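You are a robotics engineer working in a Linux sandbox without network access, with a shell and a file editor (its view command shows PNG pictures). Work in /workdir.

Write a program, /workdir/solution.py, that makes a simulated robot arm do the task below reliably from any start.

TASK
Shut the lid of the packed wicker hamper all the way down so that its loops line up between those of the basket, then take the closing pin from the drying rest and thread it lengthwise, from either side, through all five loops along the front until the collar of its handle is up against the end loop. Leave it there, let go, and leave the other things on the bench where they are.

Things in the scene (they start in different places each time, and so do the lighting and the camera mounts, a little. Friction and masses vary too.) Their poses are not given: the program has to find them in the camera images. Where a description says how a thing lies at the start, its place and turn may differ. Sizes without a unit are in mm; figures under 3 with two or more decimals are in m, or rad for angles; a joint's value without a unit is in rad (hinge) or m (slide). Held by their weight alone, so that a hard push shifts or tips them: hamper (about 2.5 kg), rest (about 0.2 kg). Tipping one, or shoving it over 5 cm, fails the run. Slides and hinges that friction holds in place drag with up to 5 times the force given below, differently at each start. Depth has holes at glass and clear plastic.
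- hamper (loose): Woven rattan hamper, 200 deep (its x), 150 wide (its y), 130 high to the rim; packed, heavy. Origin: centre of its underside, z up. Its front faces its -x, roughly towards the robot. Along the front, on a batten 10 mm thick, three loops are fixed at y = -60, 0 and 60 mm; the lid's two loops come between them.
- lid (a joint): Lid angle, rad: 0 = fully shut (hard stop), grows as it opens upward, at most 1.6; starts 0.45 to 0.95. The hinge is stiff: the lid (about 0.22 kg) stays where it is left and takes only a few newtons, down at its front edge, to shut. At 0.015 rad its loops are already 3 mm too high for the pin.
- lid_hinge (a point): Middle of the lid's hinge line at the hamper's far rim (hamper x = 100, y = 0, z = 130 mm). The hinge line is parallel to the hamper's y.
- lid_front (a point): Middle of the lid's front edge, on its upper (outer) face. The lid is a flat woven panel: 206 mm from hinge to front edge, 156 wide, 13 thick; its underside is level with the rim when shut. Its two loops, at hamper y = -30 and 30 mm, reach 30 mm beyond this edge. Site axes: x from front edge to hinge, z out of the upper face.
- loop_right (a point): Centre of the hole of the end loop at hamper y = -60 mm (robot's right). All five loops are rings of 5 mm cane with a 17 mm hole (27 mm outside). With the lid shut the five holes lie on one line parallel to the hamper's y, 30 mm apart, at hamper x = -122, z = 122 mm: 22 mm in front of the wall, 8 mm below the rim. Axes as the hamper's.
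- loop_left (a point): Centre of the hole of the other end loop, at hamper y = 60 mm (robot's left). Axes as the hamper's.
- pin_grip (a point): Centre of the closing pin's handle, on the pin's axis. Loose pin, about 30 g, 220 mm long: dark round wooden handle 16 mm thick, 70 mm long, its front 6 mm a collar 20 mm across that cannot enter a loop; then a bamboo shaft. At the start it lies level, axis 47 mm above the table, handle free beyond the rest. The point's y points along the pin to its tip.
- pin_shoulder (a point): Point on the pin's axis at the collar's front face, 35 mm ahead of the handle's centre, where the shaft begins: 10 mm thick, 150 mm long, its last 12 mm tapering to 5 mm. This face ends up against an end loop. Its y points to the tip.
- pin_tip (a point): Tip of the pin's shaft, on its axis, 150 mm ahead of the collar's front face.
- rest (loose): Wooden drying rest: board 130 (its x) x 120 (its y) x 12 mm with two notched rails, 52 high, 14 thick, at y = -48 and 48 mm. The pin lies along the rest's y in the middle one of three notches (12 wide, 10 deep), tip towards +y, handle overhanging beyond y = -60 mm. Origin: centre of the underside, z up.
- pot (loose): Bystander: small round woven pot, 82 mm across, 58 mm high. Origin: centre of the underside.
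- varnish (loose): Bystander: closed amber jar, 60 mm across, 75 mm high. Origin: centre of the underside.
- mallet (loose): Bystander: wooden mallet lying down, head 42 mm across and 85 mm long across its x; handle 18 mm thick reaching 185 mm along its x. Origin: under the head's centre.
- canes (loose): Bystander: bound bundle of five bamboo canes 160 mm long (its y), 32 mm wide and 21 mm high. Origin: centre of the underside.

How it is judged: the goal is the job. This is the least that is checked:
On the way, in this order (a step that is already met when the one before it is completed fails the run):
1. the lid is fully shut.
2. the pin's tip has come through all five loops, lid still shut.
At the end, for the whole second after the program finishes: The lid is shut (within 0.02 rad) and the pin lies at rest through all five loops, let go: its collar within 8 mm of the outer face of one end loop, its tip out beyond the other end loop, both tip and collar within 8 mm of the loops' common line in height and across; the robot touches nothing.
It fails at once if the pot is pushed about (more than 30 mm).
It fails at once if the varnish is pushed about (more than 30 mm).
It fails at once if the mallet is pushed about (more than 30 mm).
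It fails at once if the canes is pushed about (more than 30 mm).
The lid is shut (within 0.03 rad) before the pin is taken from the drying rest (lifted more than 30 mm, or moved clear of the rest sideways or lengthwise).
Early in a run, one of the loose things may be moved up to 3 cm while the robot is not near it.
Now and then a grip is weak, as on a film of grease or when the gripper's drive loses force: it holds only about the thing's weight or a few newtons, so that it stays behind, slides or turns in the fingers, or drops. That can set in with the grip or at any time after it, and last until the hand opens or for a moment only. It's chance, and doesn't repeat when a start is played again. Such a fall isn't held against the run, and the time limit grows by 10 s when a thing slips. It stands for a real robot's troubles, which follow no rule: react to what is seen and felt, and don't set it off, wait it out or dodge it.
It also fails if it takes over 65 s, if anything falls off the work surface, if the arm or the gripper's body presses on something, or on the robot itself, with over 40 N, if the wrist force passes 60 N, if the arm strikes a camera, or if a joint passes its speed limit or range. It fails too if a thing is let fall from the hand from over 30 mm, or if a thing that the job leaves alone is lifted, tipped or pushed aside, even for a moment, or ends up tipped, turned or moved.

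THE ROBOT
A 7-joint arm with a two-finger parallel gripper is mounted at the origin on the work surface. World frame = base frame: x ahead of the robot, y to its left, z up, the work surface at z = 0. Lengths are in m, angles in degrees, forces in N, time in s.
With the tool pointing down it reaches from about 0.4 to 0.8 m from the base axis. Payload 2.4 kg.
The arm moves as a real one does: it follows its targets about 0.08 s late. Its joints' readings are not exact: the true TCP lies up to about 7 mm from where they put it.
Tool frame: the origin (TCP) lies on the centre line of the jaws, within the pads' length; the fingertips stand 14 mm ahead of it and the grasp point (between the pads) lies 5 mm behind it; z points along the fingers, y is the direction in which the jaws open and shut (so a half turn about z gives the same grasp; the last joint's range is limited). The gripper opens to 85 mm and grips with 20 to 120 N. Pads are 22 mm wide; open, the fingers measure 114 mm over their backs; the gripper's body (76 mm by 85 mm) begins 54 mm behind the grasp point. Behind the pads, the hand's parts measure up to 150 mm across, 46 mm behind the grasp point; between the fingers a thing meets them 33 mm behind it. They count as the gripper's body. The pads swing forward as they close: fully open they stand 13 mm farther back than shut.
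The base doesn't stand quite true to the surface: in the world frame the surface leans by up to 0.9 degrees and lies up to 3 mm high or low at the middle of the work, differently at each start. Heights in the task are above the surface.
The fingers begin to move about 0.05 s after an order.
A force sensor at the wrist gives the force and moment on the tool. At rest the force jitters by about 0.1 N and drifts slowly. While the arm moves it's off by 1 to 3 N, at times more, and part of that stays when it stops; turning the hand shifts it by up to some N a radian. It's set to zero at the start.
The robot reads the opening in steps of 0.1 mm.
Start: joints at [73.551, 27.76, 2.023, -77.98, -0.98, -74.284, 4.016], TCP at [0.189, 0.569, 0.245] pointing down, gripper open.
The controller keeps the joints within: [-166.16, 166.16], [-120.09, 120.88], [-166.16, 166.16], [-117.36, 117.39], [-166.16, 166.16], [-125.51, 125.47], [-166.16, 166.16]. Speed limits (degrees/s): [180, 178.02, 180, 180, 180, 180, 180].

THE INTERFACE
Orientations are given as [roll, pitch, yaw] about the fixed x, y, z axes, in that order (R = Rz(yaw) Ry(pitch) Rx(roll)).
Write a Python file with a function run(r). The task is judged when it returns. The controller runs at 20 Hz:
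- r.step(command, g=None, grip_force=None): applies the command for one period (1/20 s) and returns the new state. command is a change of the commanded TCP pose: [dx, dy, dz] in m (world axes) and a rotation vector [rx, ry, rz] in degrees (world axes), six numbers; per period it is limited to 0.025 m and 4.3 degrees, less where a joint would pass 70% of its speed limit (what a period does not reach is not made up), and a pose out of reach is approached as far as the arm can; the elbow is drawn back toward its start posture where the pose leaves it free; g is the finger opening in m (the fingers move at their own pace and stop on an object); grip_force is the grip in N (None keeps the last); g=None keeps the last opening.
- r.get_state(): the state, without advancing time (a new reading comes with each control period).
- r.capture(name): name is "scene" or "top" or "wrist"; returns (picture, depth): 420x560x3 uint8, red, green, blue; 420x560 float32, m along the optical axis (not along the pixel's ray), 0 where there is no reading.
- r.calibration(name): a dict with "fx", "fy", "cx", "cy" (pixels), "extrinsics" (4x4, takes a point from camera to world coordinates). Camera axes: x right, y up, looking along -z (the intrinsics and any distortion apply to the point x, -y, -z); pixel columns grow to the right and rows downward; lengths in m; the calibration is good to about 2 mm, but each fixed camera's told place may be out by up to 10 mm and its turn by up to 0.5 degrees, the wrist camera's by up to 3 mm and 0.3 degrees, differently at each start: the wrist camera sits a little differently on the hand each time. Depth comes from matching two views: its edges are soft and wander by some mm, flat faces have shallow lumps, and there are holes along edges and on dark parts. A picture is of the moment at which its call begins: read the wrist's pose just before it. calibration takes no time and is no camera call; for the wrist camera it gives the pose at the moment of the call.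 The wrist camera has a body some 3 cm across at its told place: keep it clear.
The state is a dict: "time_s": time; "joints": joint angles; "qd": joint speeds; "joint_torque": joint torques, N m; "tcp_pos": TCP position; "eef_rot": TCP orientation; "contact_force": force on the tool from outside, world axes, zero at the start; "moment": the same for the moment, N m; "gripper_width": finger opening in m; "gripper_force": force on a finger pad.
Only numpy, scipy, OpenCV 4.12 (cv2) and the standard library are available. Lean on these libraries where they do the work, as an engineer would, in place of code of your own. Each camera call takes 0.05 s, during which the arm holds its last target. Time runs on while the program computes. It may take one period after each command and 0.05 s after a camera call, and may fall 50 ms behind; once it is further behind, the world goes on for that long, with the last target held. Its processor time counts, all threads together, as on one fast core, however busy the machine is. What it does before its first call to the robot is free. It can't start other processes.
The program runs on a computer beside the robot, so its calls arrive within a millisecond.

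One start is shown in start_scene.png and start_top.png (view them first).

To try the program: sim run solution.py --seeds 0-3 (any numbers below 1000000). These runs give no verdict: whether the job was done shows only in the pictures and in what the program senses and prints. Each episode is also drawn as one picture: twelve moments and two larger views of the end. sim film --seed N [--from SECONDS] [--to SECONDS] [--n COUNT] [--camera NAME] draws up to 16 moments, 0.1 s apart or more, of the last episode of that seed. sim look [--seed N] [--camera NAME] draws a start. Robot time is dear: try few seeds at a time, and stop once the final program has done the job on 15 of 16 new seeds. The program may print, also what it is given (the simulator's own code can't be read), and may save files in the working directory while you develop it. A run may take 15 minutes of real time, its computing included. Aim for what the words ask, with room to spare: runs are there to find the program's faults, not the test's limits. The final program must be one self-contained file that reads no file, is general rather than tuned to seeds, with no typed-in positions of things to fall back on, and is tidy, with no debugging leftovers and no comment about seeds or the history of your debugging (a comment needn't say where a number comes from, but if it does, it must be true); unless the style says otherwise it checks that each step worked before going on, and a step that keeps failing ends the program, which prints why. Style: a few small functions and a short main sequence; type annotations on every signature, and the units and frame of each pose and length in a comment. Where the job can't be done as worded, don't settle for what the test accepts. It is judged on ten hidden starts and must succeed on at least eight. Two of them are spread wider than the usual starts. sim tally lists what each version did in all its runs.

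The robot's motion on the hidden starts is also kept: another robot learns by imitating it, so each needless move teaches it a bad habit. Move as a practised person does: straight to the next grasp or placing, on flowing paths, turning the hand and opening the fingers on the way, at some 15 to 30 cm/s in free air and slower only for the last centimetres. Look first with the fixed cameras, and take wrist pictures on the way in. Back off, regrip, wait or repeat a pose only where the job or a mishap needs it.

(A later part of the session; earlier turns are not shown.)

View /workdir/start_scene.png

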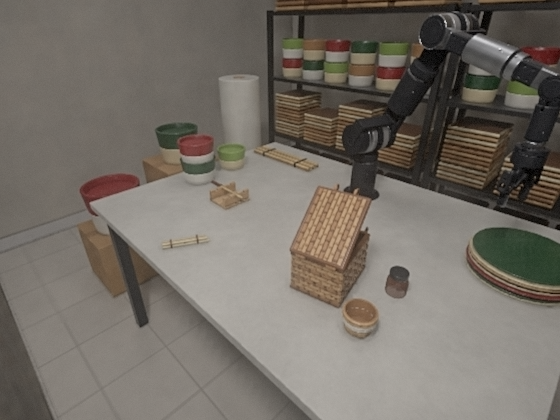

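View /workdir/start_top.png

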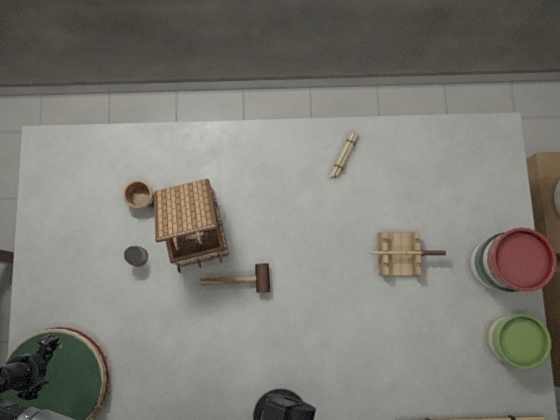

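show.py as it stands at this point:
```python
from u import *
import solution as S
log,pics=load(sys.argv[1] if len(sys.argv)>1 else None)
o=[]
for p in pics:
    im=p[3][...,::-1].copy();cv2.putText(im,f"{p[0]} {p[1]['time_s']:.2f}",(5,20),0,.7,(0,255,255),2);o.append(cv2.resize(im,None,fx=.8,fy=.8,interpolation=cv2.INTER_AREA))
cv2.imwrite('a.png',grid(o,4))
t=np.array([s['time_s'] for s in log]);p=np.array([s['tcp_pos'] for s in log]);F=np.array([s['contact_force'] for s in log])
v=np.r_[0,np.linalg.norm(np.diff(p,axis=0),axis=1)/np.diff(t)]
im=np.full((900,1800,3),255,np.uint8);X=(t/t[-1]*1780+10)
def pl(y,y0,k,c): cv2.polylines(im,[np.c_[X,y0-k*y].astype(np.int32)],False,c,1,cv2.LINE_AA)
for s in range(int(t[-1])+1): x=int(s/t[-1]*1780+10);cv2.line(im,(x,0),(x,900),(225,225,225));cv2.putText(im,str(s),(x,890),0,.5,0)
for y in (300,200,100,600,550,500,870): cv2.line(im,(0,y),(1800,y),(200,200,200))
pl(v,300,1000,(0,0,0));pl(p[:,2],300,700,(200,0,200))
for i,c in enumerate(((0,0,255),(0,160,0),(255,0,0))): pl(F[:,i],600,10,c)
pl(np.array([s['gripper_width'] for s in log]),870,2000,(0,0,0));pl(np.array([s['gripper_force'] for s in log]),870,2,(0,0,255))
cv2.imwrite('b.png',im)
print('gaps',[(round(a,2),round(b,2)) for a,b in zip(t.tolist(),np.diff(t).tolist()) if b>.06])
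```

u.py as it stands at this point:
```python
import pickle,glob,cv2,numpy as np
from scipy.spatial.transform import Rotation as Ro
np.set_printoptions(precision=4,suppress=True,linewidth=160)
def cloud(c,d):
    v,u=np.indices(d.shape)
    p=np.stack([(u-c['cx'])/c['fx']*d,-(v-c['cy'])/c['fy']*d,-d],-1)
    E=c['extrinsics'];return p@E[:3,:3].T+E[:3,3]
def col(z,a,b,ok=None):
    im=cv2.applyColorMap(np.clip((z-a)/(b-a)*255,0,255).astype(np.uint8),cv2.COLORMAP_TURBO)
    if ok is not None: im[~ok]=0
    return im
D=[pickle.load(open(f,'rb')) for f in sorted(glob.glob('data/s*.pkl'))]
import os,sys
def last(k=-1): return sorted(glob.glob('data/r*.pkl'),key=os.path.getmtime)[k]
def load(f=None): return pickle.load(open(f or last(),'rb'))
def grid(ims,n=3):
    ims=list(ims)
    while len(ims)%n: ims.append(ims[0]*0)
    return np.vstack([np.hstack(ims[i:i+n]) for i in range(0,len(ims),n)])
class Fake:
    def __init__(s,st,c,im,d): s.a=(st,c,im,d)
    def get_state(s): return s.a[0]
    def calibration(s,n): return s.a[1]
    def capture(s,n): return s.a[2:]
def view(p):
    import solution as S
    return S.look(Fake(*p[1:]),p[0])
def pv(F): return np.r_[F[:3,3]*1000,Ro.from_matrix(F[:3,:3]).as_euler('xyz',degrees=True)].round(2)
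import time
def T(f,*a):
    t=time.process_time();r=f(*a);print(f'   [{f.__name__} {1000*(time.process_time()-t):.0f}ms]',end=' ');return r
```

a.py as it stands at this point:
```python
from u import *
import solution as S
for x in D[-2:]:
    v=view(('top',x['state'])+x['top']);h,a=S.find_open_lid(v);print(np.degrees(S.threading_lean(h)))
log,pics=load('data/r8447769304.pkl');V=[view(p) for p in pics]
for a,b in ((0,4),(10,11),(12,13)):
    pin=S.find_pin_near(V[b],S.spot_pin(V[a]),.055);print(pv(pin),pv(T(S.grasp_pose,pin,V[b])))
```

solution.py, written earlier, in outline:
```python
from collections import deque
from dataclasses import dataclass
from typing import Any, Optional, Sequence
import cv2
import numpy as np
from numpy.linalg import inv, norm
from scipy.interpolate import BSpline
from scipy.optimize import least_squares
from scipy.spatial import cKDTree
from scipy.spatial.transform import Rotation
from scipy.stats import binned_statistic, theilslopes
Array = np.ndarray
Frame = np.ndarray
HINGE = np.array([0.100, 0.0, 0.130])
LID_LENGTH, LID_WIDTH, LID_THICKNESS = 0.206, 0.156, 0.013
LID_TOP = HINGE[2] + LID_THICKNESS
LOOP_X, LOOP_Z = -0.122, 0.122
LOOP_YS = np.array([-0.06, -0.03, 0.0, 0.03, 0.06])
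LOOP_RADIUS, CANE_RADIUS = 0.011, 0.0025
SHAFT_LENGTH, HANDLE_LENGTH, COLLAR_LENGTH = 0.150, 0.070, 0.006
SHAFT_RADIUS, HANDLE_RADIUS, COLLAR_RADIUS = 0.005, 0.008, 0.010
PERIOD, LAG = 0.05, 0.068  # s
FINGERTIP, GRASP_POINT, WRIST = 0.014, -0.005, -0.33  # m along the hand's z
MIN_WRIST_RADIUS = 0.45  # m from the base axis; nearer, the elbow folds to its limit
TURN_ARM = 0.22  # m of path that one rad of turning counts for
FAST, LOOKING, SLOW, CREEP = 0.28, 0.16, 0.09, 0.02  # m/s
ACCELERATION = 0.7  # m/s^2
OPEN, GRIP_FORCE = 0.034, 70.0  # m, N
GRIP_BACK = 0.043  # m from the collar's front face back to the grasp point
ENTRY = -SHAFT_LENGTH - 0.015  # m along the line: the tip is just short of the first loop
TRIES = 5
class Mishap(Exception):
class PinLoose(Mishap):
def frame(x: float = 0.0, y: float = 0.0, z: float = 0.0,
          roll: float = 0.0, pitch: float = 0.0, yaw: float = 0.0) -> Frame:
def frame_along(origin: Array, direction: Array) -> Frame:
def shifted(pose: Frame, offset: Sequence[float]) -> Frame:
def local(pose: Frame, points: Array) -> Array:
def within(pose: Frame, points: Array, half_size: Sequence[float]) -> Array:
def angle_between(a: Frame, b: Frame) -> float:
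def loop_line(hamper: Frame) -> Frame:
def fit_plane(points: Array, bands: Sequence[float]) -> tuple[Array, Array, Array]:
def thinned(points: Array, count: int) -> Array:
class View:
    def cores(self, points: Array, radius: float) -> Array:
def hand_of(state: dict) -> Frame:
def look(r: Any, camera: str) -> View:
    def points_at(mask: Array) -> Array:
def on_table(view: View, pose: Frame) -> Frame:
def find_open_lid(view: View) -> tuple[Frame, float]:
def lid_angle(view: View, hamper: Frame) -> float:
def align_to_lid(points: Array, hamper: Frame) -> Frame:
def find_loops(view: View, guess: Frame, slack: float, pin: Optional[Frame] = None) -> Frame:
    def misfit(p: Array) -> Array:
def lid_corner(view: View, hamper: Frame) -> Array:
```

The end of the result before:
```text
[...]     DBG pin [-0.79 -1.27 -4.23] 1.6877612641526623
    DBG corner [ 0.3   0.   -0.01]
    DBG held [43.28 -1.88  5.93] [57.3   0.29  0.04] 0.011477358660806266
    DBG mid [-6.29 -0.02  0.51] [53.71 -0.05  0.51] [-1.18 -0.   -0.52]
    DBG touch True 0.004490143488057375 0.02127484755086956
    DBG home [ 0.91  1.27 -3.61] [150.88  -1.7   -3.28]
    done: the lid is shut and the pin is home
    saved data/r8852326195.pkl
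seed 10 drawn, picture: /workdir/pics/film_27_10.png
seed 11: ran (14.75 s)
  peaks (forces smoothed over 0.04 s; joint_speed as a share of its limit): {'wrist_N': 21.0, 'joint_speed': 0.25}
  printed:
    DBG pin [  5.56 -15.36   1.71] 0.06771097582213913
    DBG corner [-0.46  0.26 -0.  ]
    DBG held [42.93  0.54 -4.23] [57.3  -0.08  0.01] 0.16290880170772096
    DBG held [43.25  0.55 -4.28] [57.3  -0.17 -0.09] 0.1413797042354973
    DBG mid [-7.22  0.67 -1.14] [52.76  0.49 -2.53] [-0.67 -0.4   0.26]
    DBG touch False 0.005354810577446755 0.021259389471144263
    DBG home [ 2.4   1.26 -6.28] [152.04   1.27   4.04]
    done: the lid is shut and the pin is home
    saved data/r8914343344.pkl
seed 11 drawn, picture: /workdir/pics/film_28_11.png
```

```bash
cd /workdir; python3 show.py data/r8914343344.pkl; cat > a.py <<'E'
from u import *
import solution as S
log,pics=load('data/r8914343344.pkl');V=[view(p) for p in pics]
h,a=S.find_open_lid(V[1]);g=S.find_loops(V[3],h,.014);L=S.loop_line(g);o=[]
for i in (9,10,11):
    pin=S.find_pin_near(V[i],L,.02);print(pv(np.linalg.inv(L)@pin))
    P=S.local(L,V[i].wood);k=(abs(P)<[.16,.006,.035]).all(1);P=P[k]*1000
    im=np.zeros((300,1500,3),np.uint8);Q=P[abs(P[:,2])<29];im[(150-Q[:,2]*5).astype(int),(500+Q[:,0]*5).astype(int)]=255;cv2.line(im,(0,150),(1500,150),(0,0,255));o.append(im)
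o.append(np.hstack([cv2.resize(pics[i][3][0:300,200:450,::-1],None,fx=2,fy=2) for i in (9,10,11)]))
cv2.imwrite('a.png',np.vstack(o))
E
python3 a.py
```

View /workdir/a.png

```text
gaps [(2.15, 0.1), (4.0, 0.1), (4.75, 0.1), (6.65, 0.1), (7.75, 0.1), (8.1, 0.1), (8.85, 0.1), (9.55, 0.1), (11.65, 0.1)]
[-8.16  0.19 -0.84  0.28  1.28  0.17]
[ 1.85  0.39 -6.01  0.28 -3.94  0.26]
[ 2.63  0.2  -5.98  0.28 -3.93  0.25]
```

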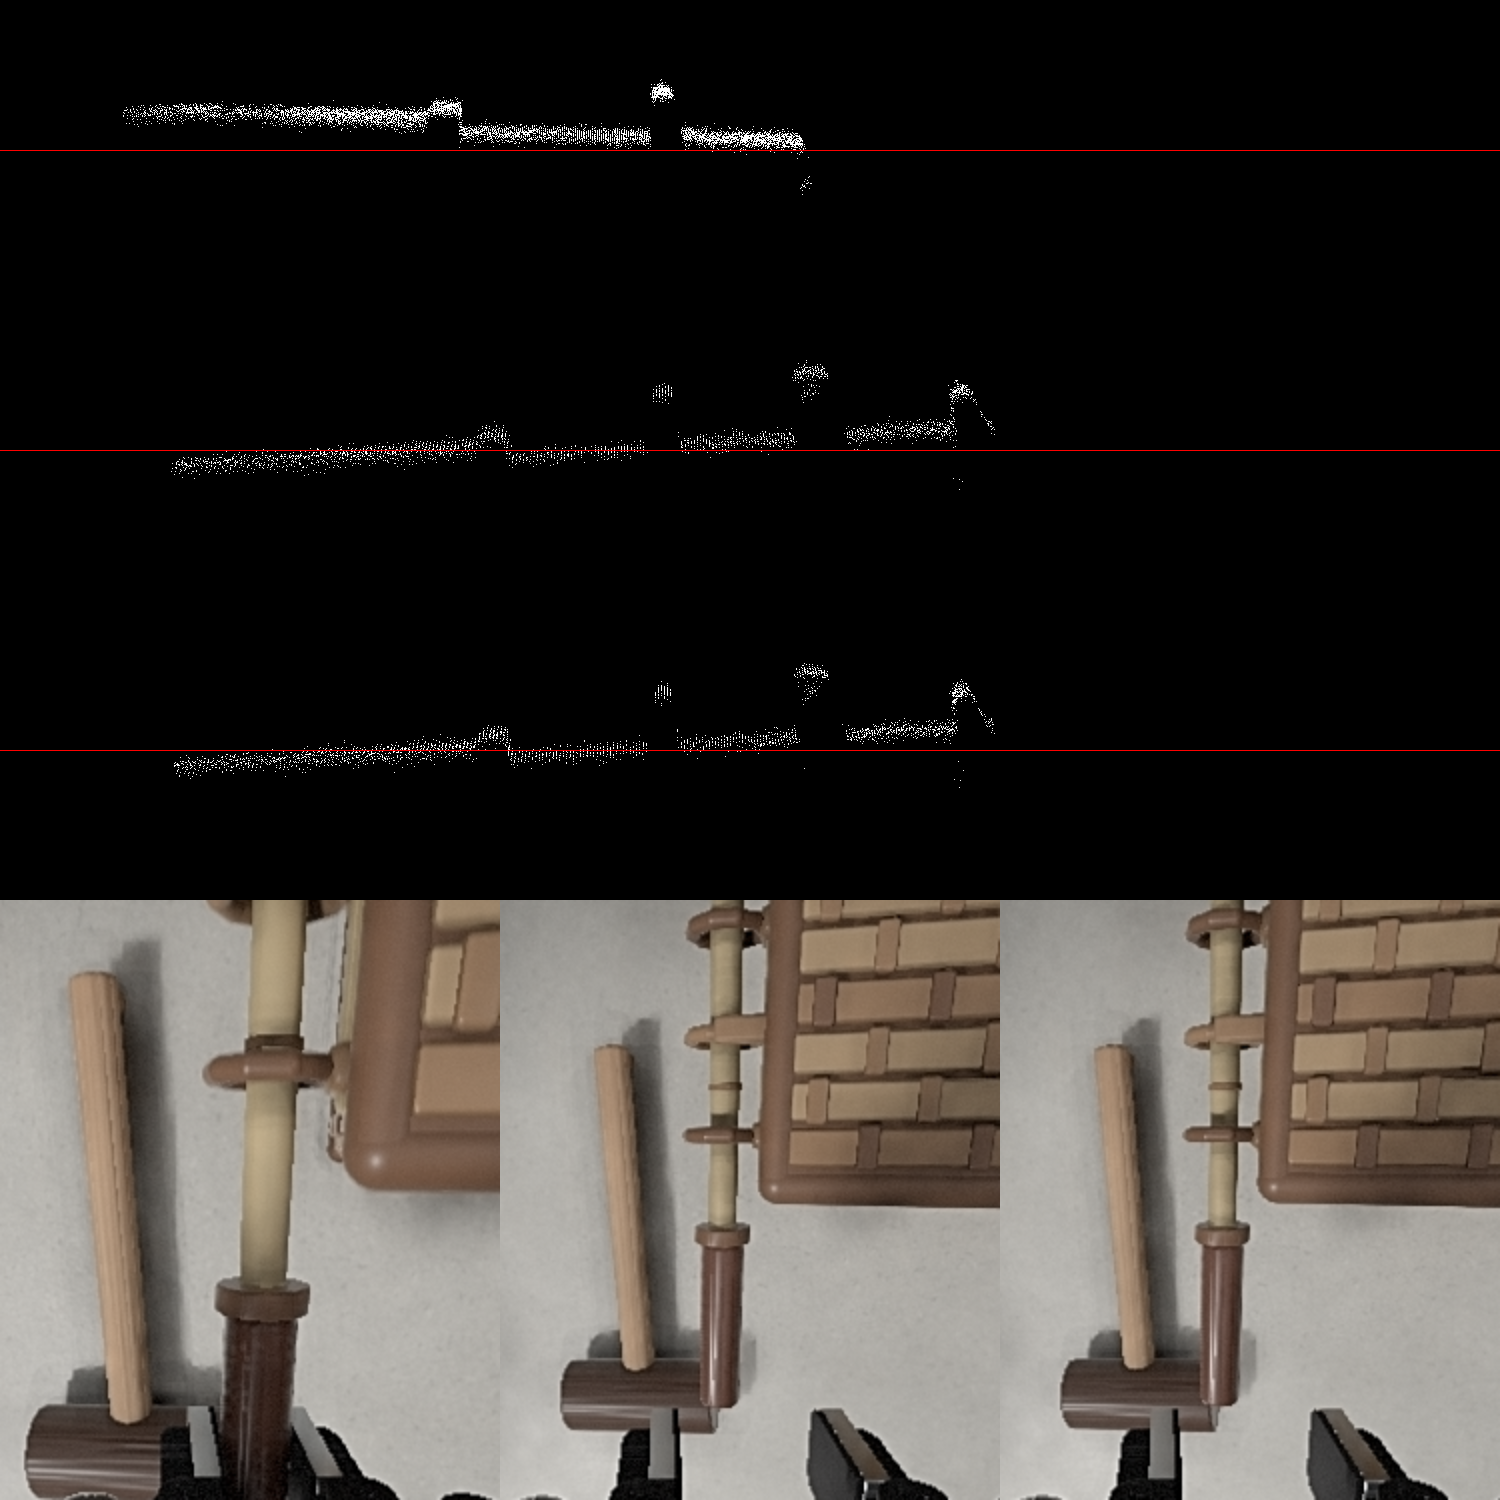

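```bash
cd /workdir; cat > a.py <<'E'
from u import *
import solution as S
o=[]
for f in sorted(glob.glob('data/r*.pkl'))[3:]:
    log,pics=load(f);V=[view(p) for p in pics[:4]]
    try:
        h0,a0=S.find_open_lid(V[0]);h,a=S.find_open_lid(V[1]);g=S.find_loops(V[3],h,.04)
    except Exception as e: print(f,e);continue
    print(f,pv(g)[[0,1,5]],'top',pv(np.linalg.inv(g)@h0)[[0,1,5]],'wrist',pv(np.linalg.inv(g)@h)[[0,1,5]],round(a0,3),round(a,3))
log,pics=load('data/r8914343344.pkl')
v=view(pics[1]);m=pics[1][3].copy();m[~v.pixels]//=3
cv2.imwrite('a.png',grid([p[...,::-1] for p in (pics[0][3],pics[1][3],m,pics[3][3],pics[-2][3],pics[-1][3])]))
E
python3 a.py
```

View /workdir/a.png

```text
data/r7809086079.pkl [628.47  85.65  16.23] top [-14.53  18.51  -0.05] wrist [2.55 1.62 2.33] 0.605 0.606
data/r7811334785.pkl [596.39 133.11   3.56] top [-20.4  -11.68  -0.8 ] wrist [-2.67 -0.05  1.02] 0.494 0.492
data/r7811701795.pkl [620.52  20.6  -13.64] top [-19.7  -10.95  -0.66] wrist [-2.47 -1.35  0.66] 0.752 0.739
data/r7816239014.pkl [612.85 122.94 -13.35] top [  0.38 -22.42  -1.14] wrist [-1.8  -2.64  0.57] 0.745 0.739
data/r8004559147.pkl [539.9  106.77  -6.86] top [ 33.16 -27.6   -1.53] wrist [25.8  -9.22  1.09] 0.464 0.472
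data/r8050777742.pkl the shut lid is not in view
data/r8125052415.pkl [562.83  54.2   -8.67] top [ 15.34 -10.1   -1.21] wrist [11.    8.09  0.91] 0.608 0.594
data/r8447769304.pkl [590.28 178.35  -3.33] top [-17.74 -16.77  -2.57] wrist [-22.66  -0.12   0.3 ] 0.923 0.932
data/r8543058236.pkl [510.32 265.17  10.4 ] top [ -9.13 -20.66   0.43] wrist [-1.8  -1.28  0.44] 0.877 0.872
data/r8648199227.pkl [577.88 116.52  10.13] top [ -6.61 -19.11   0.94] wrist [-3.33 -0.02  0.34] 0.808 0.795
data/r8782598158.pkl [590.28 178.35  -3.33] top [-17.74 -16.77  -2.57] wrist [-22.66  -0.12   0.3 ] 0.923 0.932
data/r8852326195.pkl [611.71  92.49 -11.17] top [-1.92  4.42 -1.23] wrist [-13.31  15.93   0.28] 0.707 0.696
data/r8914343344.pkl [576.45 174.18 -15.53] top [  6.72 -35.4   -1.66] wrist [ 14.51 -24.13   0.63] 0.522 0.519
```

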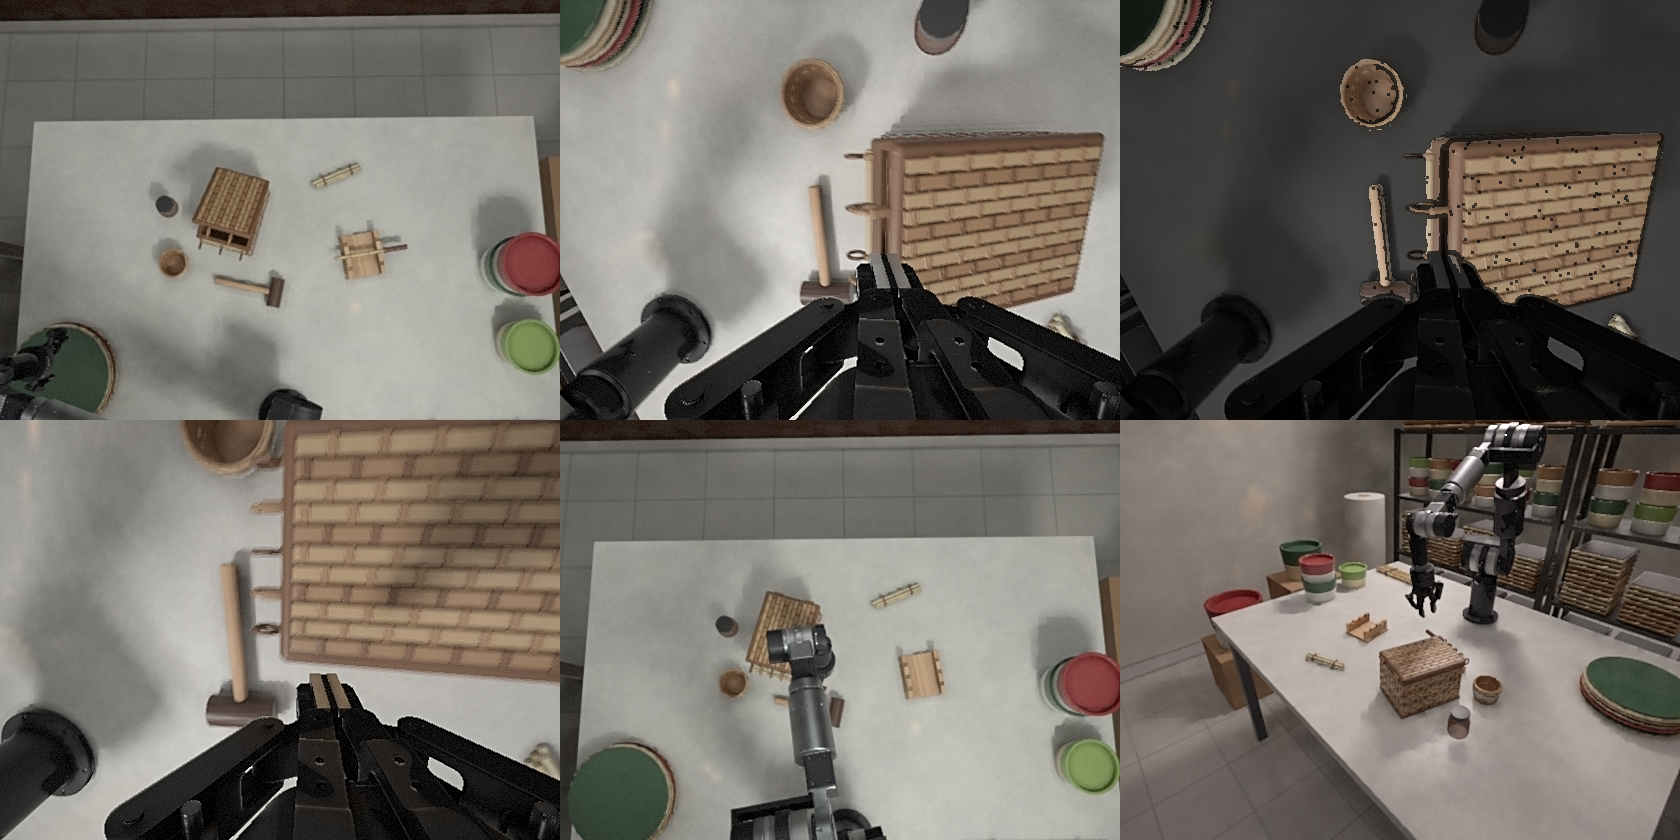

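```bash
cd /workdir; sim film --seed 11 --from 1.9 --to 3.4 --n 16 --camera scene; sim film --seed 6 --from 1.9 --to 3.4 --n 16 --camera wrist
```

```text
picture: /workdir/pics/part_0_11.png
picture: /workdir/pics/part_1_6.png
```

View /workdir/pics/part_0_11.png

View /workdir/pics/part_1_6.png

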